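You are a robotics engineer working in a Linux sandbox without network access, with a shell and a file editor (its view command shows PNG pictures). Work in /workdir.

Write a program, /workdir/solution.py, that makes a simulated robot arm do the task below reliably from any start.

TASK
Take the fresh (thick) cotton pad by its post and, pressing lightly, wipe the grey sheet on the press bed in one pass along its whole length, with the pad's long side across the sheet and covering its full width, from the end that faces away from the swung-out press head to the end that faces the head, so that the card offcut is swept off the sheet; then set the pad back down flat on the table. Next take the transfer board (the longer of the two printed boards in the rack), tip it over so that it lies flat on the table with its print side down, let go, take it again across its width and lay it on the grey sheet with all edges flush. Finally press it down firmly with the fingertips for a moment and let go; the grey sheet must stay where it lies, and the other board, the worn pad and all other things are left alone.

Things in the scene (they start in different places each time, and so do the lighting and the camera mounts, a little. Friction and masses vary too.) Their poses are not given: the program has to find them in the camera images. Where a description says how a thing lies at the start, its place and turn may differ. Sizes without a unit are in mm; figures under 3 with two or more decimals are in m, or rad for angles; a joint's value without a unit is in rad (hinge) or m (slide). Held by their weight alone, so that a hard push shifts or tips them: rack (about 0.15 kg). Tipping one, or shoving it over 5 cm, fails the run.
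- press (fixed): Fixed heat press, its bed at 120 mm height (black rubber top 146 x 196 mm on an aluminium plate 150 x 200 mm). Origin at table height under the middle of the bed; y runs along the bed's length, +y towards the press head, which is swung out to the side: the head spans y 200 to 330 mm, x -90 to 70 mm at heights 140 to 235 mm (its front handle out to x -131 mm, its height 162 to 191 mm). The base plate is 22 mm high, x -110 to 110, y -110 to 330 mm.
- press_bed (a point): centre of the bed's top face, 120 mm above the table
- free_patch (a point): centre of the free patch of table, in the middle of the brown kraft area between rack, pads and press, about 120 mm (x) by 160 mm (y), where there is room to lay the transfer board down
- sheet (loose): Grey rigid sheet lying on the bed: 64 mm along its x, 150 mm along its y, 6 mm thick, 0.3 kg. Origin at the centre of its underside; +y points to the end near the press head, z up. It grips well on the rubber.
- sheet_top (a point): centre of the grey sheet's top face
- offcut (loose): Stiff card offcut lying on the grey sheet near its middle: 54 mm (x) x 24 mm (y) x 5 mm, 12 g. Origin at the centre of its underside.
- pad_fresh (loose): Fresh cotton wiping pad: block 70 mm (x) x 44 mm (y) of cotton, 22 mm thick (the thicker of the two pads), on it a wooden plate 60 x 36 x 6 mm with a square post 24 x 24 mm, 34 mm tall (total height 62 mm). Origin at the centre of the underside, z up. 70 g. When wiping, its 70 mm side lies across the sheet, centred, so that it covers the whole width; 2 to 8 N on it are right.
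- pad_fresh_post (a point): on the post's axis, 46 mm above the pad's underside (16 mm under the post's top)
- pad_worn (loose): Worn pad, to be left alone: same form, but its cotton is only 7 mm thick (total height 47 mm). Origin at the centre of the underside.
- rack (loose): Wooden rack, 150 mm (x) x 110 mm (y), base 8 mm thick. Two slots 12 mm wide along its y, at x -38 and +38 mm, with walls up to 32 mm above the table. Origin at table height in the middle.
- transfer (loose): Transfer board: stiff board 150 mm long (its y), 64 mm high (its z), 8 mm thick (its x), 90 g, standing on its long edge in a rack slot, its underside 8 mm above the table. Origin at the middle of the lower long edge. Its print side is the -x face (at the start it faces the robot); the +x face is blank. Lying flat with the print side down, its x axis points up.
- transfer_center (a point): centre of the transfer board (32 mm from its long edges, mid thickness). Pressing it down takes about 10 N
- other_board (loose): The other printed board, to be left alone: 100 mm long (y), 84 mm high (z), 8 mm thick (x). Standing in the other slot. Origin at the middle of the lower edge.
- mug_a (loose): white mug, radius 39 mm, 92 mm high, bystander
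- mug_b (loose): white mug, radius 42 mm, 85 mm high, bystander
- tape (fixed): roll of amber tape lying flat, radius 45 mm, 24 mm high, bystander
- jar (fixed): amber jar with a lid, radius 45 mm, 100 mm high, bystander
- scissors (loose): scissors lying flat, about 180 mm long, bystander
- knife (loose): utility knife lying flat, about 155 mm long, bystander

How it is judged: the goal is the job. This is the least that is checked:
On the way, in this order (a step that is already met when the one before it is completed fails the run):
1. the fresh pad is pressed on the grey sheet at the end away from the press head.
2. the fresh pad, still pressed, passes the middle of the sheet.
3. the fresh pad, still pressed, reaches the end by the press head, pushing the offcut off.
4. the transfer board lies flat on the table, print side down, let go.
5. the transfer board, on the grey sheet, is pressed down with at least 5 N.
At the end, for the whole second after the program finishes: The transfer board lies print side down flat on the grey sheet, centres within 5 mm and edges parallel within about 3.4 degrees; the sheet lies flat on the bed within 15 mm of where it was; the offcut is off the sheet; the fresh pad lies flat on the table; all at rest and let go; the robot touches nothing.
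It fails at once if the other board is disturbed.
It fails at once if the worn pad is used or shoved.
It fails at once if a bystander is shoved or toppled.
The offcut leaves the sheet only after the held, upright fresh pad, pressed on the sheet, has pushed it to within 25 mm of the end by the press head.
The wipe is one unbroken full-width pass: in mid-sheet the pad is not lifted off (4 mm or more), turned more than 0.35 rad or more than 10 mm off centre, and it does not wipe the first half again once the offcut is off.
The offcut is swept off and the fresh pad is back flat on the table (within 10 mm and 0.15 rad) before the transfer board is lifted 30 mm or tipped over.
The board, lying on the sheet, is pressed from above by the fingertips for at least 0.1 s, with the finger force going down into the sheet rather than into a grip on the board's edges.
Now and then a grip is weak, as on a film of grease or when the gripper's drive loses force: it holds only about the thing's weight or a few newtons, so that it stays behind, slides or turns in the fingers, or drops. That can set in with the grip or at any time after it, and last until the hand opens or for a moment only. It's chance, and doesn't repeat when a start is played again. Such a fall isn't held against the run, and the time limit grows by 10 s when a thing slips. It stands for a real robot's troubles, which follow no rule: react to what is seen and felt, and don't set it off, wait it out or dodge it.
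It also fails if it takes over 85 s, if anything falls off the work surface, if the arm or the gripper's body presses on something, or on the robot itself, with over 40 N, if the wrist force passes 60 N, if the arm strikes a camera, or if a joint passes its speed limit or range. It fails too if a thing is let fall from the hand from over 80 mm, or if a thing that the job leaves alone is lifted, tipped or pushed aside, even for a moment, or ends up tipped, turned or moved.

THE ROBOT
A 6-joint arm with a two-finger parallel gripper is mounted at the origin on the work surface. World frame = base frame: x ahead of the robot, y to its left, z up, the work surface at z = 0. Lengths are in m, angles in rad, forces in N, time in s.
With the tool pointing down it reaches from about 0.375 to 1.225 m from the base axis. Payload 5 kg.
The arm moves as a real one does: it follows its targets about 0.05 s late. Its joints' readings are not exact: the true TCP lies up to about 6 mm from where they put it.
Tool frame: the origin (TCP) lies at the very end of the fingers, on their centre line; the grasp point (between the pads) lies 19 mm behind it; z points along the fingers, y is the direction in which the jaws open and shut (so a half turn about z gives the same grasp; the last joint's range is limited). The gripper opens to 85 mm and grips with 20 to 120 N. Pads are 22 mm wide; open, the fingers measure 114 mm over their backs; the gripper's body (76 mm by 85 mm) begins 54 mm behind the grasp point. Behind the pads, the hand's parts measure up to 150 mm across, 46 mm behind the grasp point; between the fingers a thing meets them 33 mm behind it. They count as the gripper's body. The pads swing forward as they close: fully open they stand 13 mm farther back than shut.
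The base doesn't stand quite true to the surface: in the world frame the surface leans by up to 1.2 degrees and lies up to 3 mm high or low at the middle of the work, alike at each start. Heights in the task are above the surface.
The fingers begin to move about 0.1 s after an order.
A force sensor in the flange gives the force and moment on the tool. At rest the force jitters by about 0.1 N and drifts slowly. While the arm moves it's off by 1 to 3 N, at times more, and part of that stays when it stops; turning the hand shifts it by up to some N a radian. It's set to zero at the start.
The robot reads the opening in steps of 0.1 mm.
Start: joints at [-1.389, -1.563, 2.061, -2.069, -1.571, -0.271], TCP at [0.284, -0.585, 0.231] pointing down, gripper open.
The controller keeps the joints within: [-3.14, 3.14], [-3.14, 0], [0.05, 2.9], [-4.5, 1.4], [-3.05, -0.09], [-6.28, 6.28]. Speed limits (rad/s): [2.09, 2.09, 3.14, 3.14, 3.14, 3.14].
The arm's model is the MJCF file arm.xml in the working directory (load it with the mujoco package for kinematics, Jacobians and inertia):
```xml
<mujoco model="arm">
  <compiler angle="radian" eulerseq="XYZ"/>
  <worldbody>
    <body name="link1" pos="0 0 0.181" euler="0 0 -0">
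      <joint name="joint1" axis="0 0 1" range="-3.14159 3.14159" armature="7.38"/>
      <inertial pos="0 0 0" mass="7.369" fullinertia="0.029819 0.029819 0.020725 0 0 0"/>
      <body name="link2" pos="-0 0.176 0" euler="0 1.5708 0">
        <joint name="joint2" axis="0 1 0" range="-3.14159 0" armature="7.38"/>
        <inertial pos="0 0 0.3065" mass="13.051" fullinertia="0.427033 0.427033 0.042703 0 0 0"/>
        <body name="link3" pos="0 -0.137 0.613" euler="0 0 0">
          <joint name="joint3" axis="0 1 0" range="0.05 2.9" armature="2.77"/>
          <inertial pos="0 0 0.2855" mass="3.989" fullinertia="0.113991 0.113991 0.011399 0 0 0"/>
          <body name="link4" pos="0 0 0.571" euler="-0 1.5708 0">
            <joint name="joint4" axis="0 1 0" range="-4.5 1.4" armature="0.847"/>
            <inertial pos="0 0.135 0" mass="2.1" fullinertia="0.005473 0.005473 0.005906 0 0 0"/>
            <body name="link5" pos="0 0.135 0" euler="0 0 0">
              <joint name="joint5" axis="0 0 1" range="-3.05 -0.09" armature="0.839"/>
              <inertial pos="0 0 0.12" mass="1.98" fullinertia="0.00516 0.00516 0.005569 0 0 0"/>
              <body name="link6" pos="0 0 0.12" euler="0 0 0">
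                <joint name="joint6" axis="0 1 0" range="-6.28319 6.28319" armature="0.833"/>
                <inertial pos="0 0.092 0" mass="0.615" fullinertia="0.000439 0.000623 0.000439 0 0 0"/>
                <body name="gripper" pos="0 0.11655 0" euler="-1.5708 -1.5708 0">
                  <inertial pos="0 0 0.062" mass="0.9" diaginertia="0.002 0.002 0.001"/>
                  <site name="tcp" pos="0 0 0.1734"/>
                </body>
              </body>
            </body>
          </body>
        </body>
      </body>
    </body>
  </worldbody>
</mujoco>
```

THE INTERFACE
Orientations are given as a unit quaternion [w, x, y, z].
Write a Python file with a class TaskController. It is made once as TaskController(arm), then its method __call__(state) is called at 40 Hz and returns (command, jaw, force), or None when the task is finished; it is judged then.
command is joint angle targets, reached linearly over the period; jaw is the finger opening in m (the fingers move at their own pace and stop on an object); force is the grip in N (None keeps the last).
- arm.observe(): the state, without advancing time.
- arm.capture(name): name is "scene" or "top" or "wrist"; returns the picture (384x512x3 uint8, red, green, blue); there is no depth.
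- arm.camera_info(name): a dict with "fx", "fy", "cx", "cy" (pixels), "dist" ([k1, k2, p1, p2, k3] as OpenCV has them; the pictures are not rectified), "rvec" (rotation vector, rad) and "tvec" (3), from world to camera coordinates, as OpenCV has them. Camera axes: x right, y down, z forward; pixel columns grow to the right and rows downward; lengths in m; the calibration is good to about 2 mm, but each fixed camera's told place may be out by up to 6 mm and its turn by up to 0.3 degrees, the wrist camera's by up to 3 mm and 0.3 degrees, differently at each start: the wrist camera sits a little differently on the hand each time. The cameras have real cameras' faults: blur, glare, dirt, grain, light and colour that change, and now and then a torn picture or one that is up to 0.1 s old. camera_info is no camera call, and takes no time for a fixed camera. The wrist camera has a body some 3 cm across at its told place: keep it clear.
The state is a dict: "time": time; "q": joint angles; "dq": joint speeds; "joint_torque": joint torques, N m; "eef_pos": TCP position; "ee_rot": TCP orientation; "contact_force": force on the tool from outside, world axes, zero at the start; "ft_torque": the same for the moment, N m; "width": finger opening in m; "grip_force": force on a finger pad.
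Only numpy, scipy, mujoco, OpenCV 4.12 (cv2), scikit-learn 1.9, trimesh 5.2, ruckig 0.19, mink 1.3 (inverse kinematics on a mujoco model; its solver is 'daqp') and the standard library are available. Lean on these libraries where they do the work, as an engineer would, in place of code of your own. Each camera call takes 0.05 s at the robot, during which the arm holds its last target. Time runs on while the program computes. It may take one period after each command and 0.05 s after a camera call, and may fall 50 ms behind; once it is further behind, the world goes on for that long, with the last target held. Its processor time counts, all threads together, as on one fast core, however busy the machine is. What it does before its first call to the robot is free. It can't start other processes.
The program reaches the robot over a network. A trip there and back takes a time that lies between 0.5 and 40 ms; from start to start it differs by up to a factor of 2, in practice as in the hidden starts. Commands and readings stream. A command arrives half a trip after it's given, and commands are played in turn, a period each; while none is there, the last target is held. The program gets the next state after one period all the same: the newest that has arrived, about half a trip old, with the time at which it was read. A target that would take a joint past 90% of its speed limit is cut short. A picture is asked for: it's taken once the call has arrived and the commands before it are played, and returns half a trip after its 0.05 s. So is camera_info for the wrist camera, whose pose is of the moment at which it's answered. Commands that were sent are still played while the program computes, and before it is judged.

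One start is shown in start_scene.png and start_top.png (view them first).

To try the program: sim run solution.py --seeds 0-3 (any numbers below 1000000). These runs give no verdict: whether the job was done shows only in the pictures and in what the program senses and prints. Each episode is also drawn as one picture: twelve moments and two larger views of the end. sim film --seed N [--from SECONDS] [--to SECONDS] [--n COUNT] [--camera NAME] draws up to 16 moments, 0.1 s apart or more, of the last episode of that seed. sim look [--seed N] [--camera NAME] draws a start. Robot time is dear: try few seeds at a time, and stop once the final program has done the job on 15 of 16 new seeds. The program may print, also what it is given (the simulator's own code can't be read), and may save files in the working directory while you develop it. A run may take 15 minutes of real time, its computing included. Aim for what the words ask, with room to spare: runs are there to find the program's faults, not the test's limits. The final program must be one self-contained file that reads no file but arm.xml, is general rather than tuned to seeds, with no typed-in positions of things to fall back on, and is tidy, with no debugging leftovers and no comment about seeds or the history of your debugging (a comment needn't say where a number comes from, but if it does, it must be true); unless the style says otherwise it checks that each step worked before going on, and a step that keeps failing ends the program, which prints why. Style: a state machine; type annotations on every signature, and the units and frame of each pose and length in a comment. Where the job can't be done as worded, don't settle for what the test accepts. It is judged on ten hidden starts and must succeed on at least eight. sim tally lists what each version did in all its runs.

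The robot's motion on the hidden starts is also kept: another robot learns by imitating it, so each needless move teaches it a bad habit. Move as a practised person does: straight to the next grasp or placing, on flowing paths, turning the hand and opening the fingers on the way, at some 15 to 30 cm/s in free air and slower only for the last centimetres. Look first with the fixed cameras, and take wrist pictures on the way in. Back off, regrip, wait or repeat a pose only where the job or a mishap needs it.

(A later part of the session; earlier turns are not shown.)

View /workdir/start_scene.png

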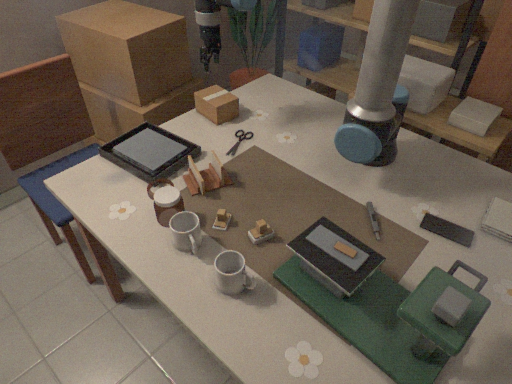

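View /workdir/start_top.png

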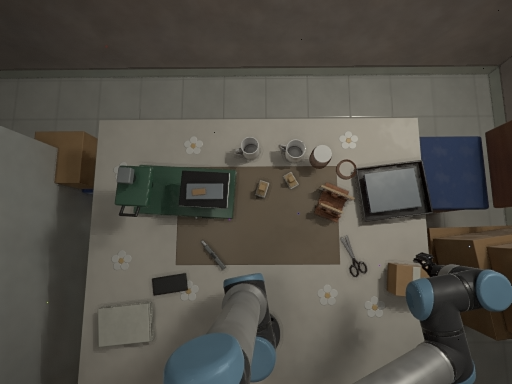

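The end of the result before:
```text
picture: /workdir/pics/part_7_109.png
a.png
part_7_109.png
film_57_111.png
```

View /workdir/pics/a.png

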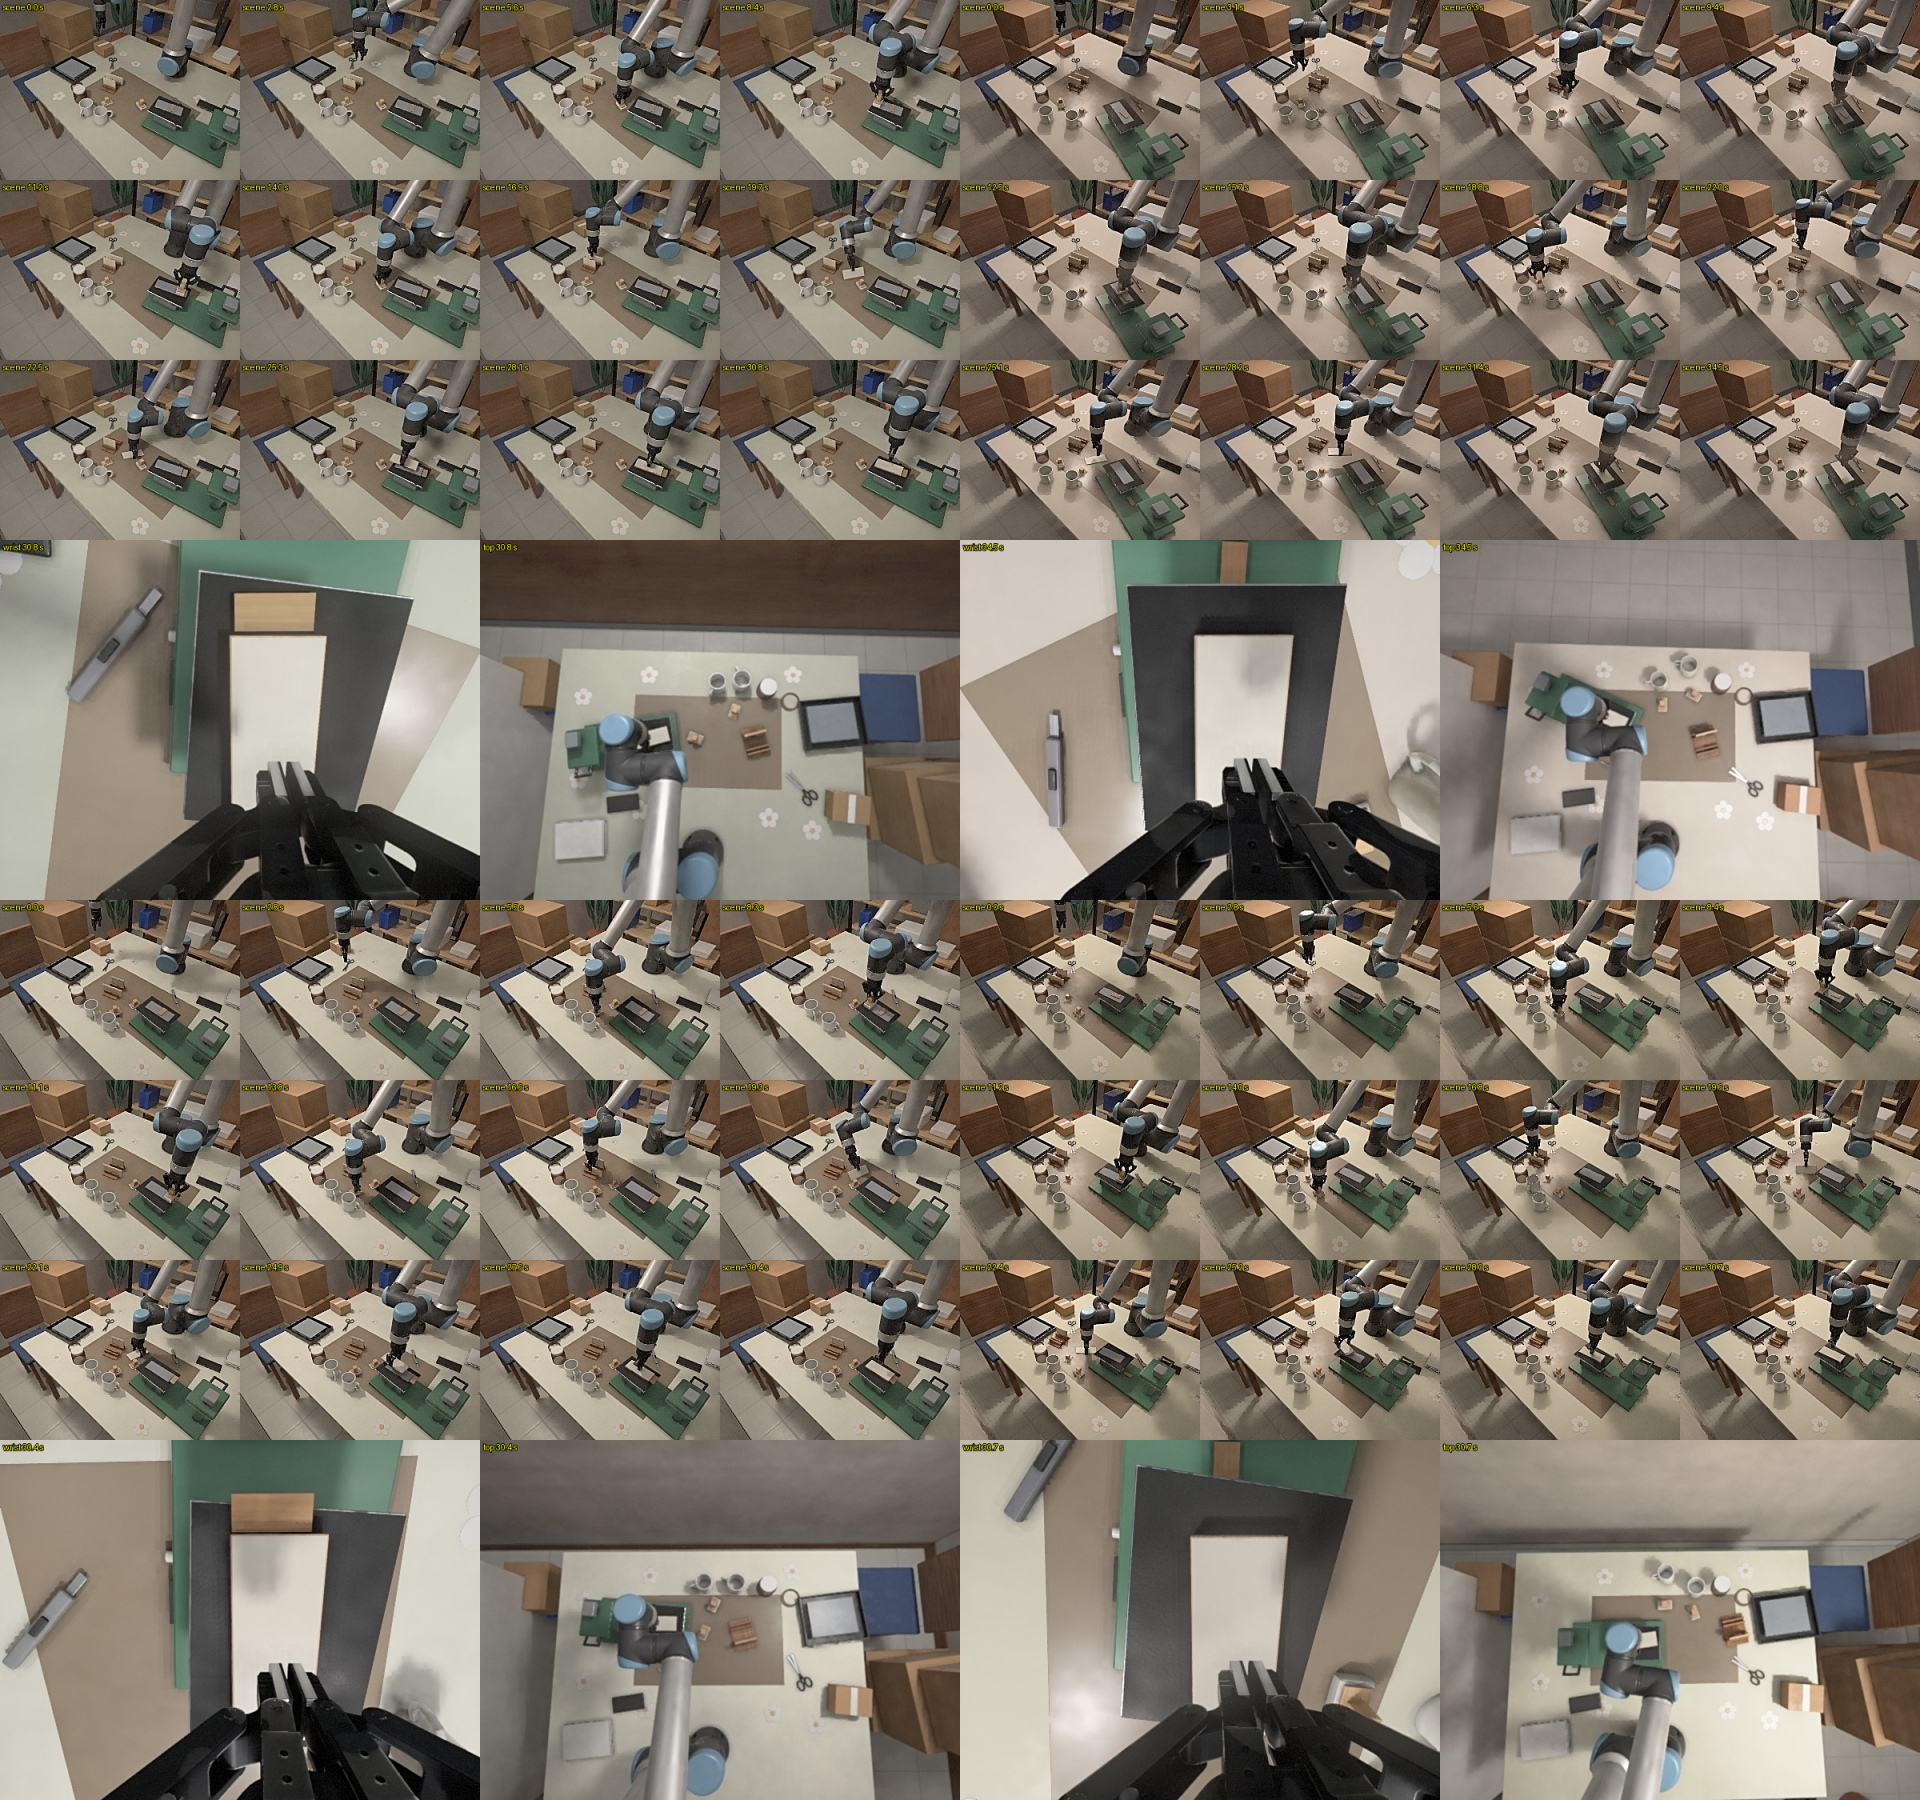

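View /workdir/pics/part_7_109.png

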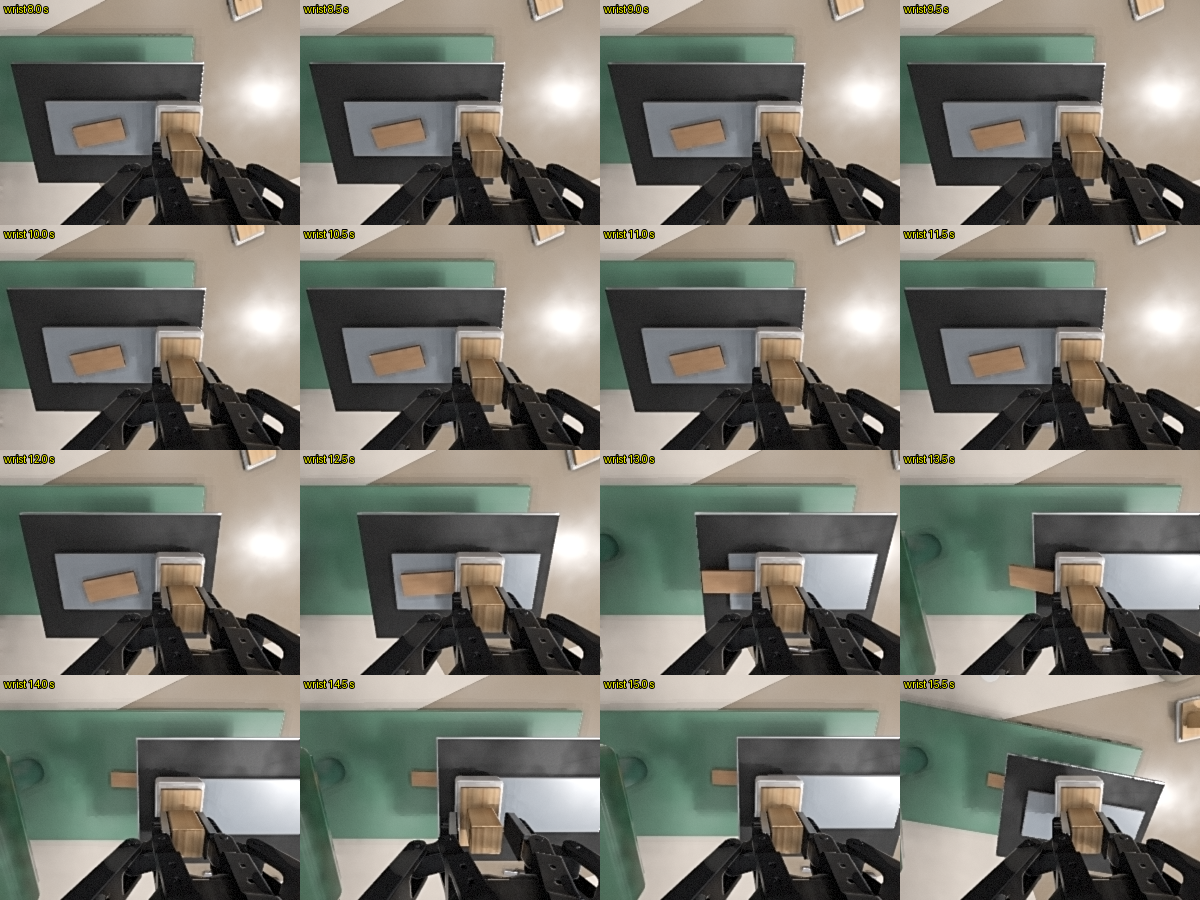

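```bash
cd /workdir; sim run solution.py --seeds 112-115; sim tally | tail -1; cat > dev/quad.py <<'E'
import cv2,numpy as np,glob,sys
r=[]
for s in sys.argv[1:]:
    f=sorted(glob.glob(f'pics/film_*_{s}.png'))[-1]
    r.append(cv2.resize(cv2.imread(f),None,fx=.8,fy=.8,interpolation=cv2.INTER_AREA))
cv2.imwrite('pics/a.png',np.vstack([np.hstack(r[:2]),np.hstack(r[2:])]))
E
python dev/quad.py 112 113 114 115
```

View /workdir/pics/a.png

```text
seed 112: ran (32.82 s, 0.88 s of it while the program computed)
  peaks (forces smoothed over 0.04 s; joint_speed as a share of its limit): {'wrist_N': 18.95, 'joint_speed': 0.66}
  printed:
    11.5 s, wipe: the offcut is off; wiped with 2.6 to 5.9 N
    31.4 s, press_board: the board is seen 1.2 mm and 0.1 degrees from flush
    31.4 s, done: the job is finished
seed 113: ran (29.26 s, 0.95 s of it while the program computed)
  peaks (forces smoothed over 0.04 s; joint_speed as a share of its limit): {'wrist_N': 20.03, 'joint_speed': 0.37}
  printed:
    9.8 s, wipe: the offcut is off; wiped with 3.3 to 5.9 N
    27.9 s, press_board: the board is seen 0.6 mm and 0.1 degrees from flush
    27.9 s, done: the job is finished
seed 114: ran (31.53 s, 0.88 s of it while the program computed)
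  peaks (forces smoothed over 0.04 s; joint_speed as a share of its limit): {'wrist_N': 10.47, 'joint_speed': 0.64}
  printed:
    10.8 s, wipe: the offcut is off; wiped with 2.8 to 5.9 N
    30.1 s, press_board: the board is seen 0.8 mm and 0.0 degrees from flush
    30.1 s, done: the job is finished
seed 115: ran (28.98 s, 0.93 s of it while the program computed)
  peaks (forces smoothed over 0.04 s; joint_speed as a share of its limit): {'wrist_N': 12.8, 'joint_speed': 0.47}
  printed:
    9.7 s, wipe: the offcut is off; wiped with 2.6 to 6.7 N
    27.6 s, press_board: the board is seen 0.7 mm and 0.0 degrees from flush
    27.6 s, done: the job is finished
seed 112 drawn, picture: /workdir/pics/film_61_112.png
seed 113 drawn, picture: /workdir/pics/film_61_113.png
seed 114 drawn, picture: /workdir/pics/film_61_114.png
seed 115 drawn, picture: /workdir/pics/film_61_115.png
4 run
version 18, solution.py as it stands: 12 runs, on seeds 104-115; peak wrist force 20 N, highest fall 56 mm, largest shift of a thing to be left alone 0 mm
```

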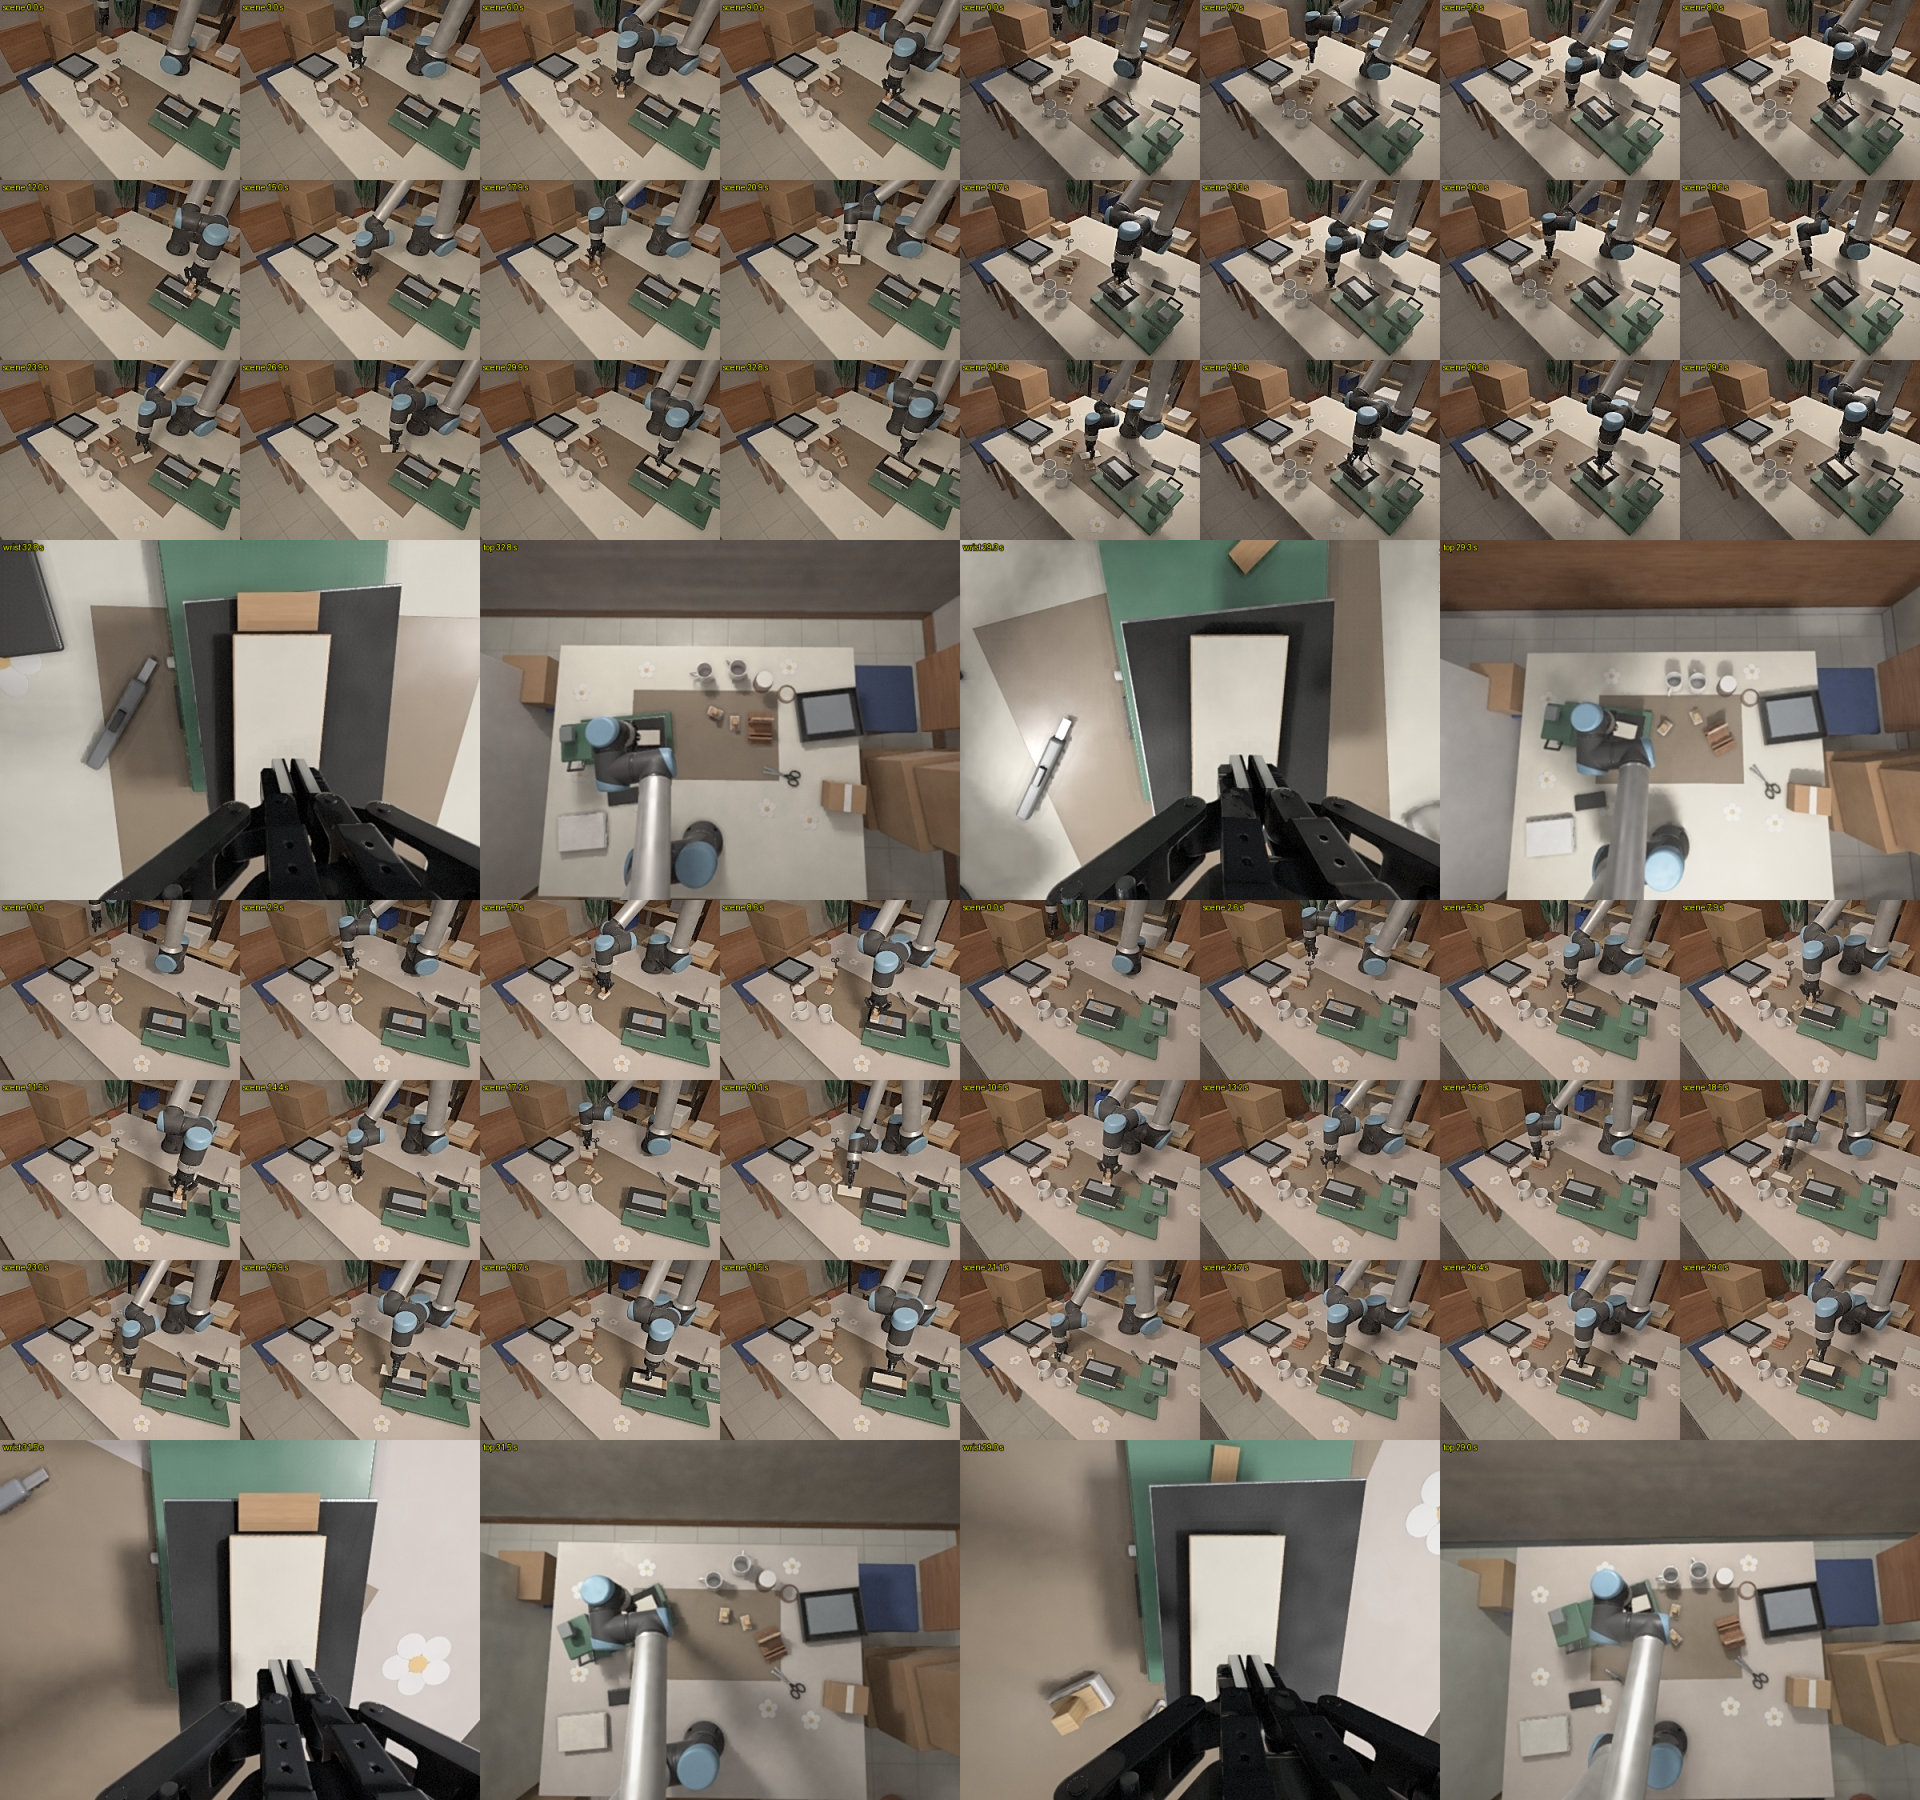

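```bash
cd /workdir; sim run solution.py --seeds 116-119; sim tally | tail -1; python dev/quad.py 116 117 118 119
```

View /workdir/pics/a.png

```text
seed 116: ran (38.66 s, 0.98 s of it while the program computed)
  peaks (forces smoothed over 0.04 s; joint_speed as a share of its limit): {'wrist_N': 11.2, 'joint_speed': 0.6}
  printed:
    4.8 s, set_pad_on_sheet: the pad slipped from the fingers
    11.1 s, set_pad_on_sheet: the pad hangs low or askew in the fingers
    18.5 s, wipe: the offcut is off; wiped with 2.3 to 7.5 N
    37.3 s, press_board: the board is seen 0.5 mm and 0.1 degrees from flush
    37.3 s, done: the job is finished
seed 117: ran (35.67 s, 0.99 s of it while the program computed)
  peaks (forces smoothed over 0.04 s; joint_speed as a share of its limit): {'wrist_N': 11.2, 'joint_speed': 0.63}
  printed:
    13.7 s, wipe: the offcut is off; wiped with 2.2 to 7.0 N
    13.7 s, wipe: the grip on the post is poor; gripping anew
    20.3 s, take_board: the transfer board is in the other slot
    34.3 s, press_board: the board is seen 1.3 mm and 0.1 degrees from flush
    34.3 s, done: the job is finished
seed 118: ran (29.34 s, 0.97 s of it while the program computed)
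  peaks (forces smoothed over 0.04 s; joint_speed as a share of its limit): {'wrist_N': 19.32, 'joint_speed': 0.6}
  printed:
    9.9 s, wipe: the offcut is off; wiped with 2.3 to 6.7 N
    27.9 s, press_board: the board is seen 0.9 mm and 0.0 degrees from flush
    27.9 s, done: the job is finished
seed 119: ran (43.53 s, 0.89 s of it while the program computed)
  peaks (forces smoothed over 0.04 s; joint_speed as a share of its limit): {'wrist_N': 10.77, 'joint_speed': 0.59}
  printed:
    15.9 s, wipe: the pad cannot be kept pressed on the sheet
    22.5 s, wipe: the offcut is off; wiped with 0.2 to 6.7 N
    22.5 s, wipe: the grip on the post is poor; gripping anew
    42.1 s, press_board: the board is seen 0.9 mm and 0.0 degrees from flush
    42.1 s, done: the job is finished
seed 116 drawn, picture: /workdir/pics/film_65_116.png
seed 117 drawn, picture: /workdir/pics/film_65_117.png
seed 118 drawn, picture: /workdir/pics/film_65_118.png
seed 119 drawn, picture: /workdir/pics/film_65_119.png
4 run
version 18, solution.py as it stands: 16 runs, on seeds 104-119; peak wrist force 20 N, highest fall 59 mm, largest shift of a thing to be left alone 0 mm
```

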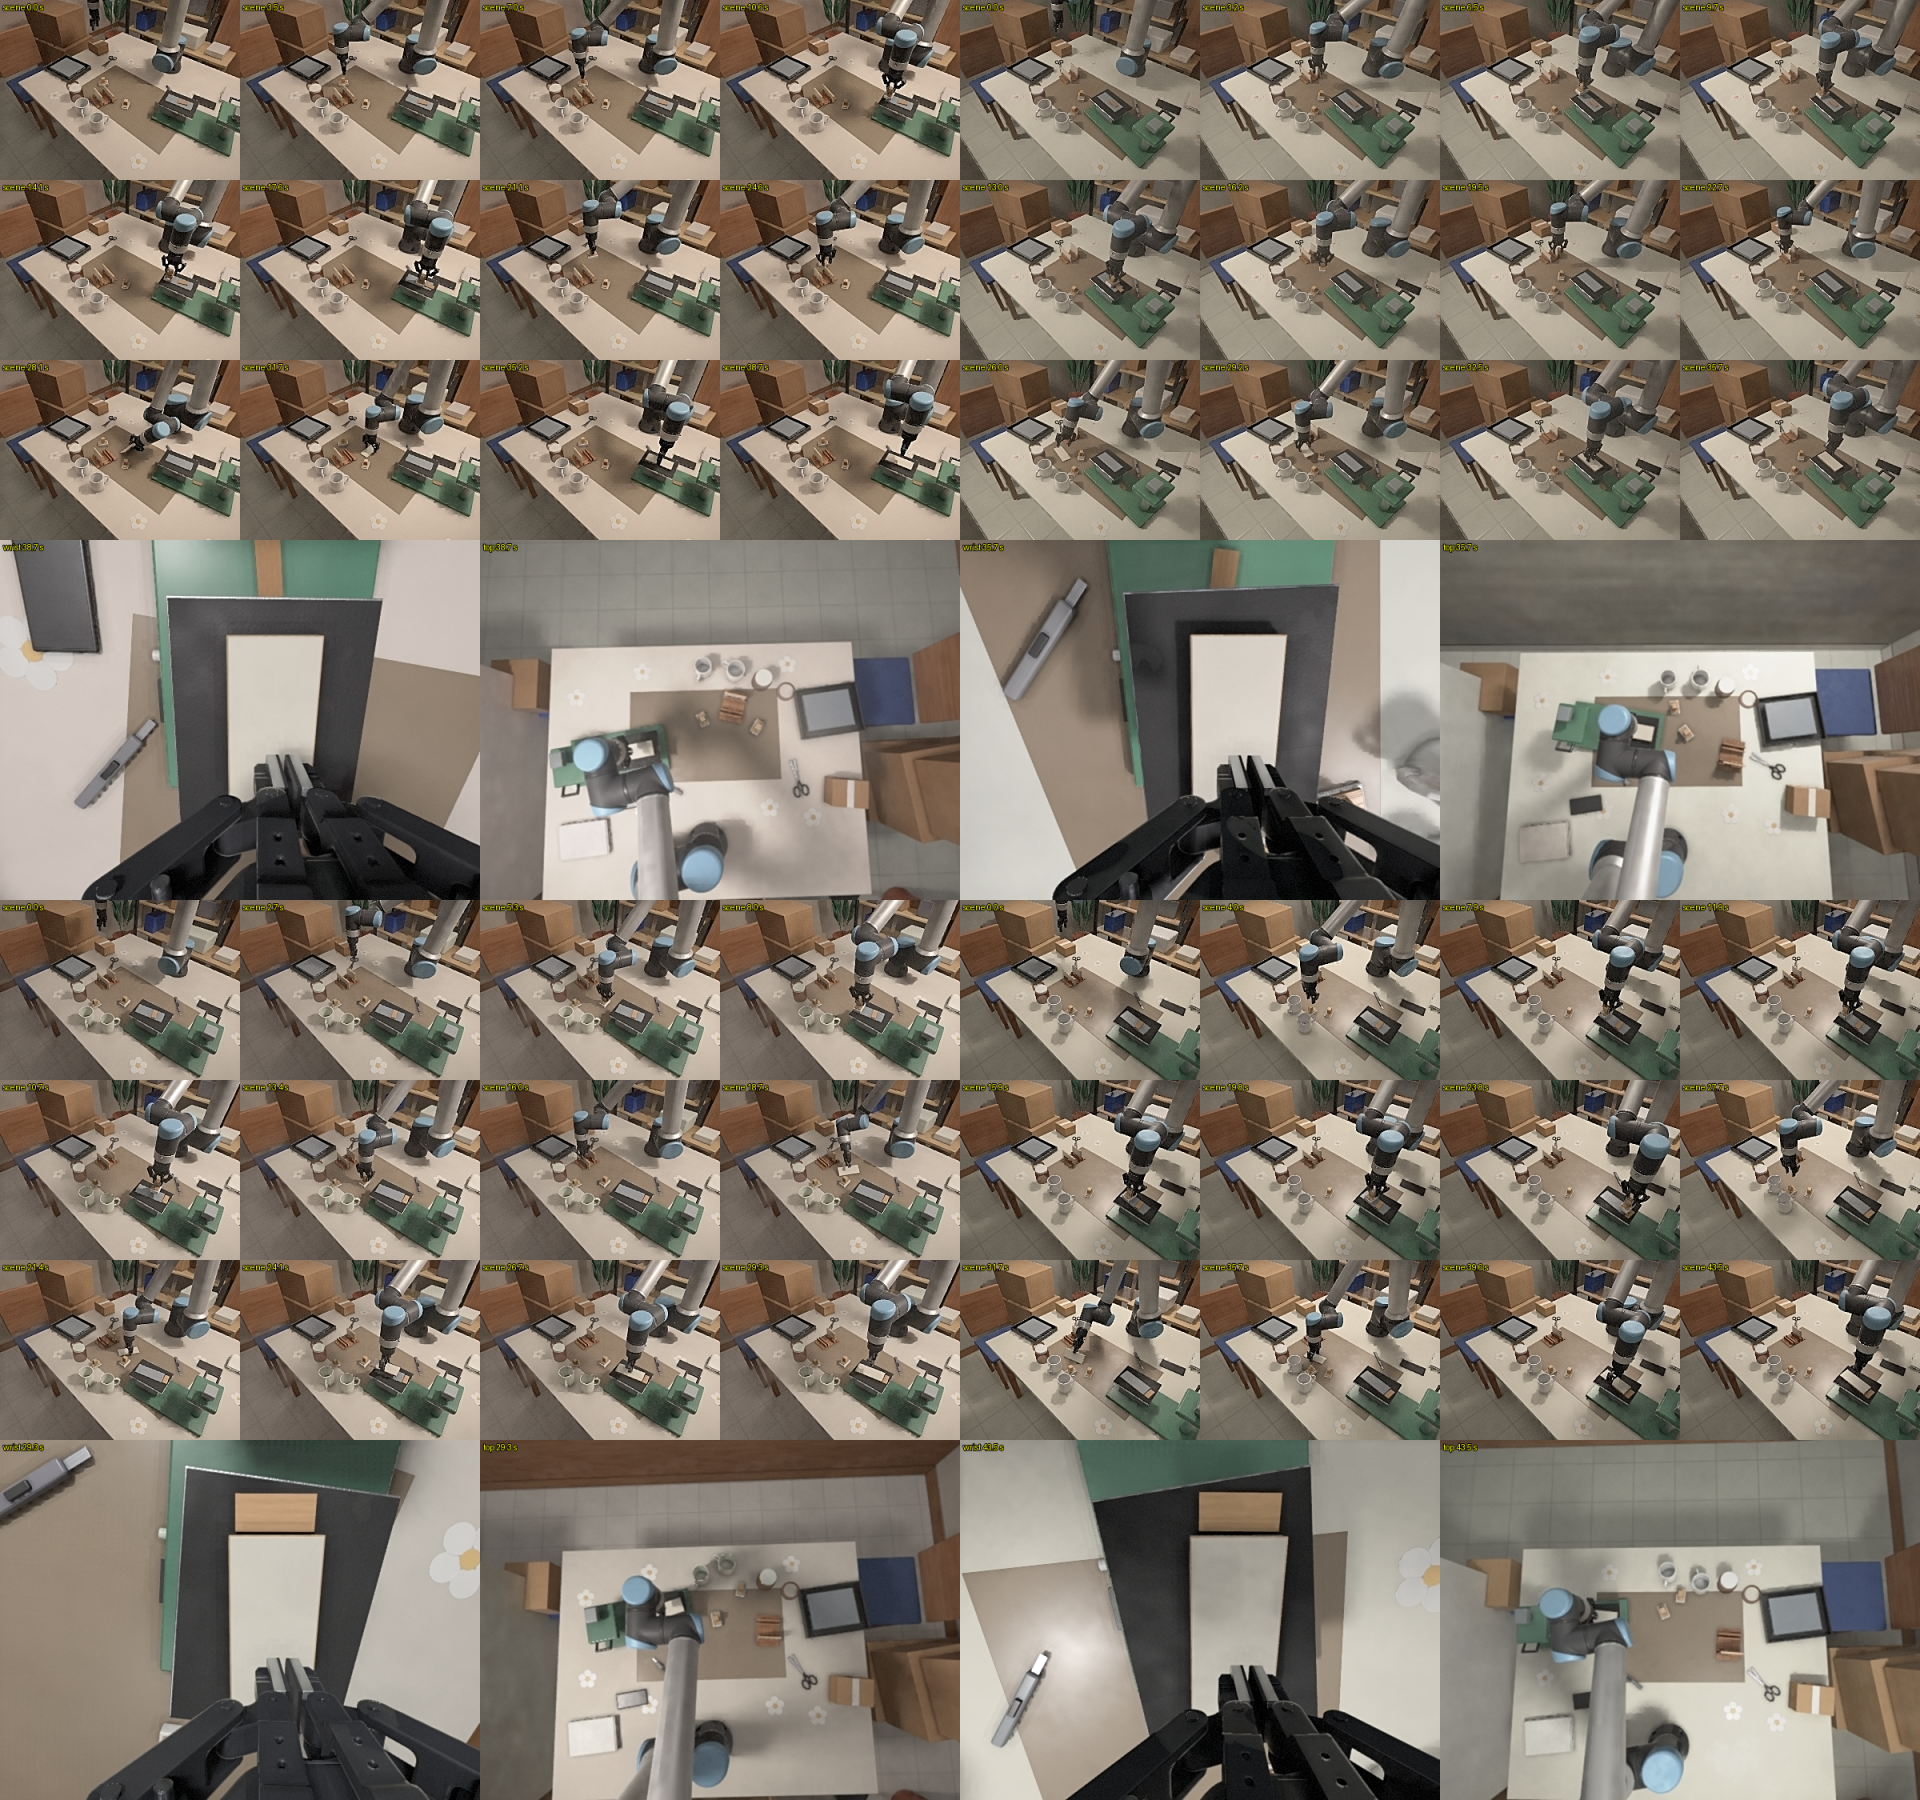

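```bash
cd /workdir; sim film --seed 119 --from 7 --to 23.5 --n 16 --camera wrist; sim film --seed 117 --from 5.5 --to 14.5 --n 16 --camera wrist; sim film --seed 116 --from 8.5 --to 18.5 --n 16 --camera wrist
```

View /workdir/pics/part_8_119.png

View /workdir/pics/part_9_117.png

View /workdir/pics/part_10_116.png

```text
picture: /workdir/pics/part_8_119.png
picture: /workdir/pics/part_9_117.png
picture: /workdir/pics/part_10_116.png
```

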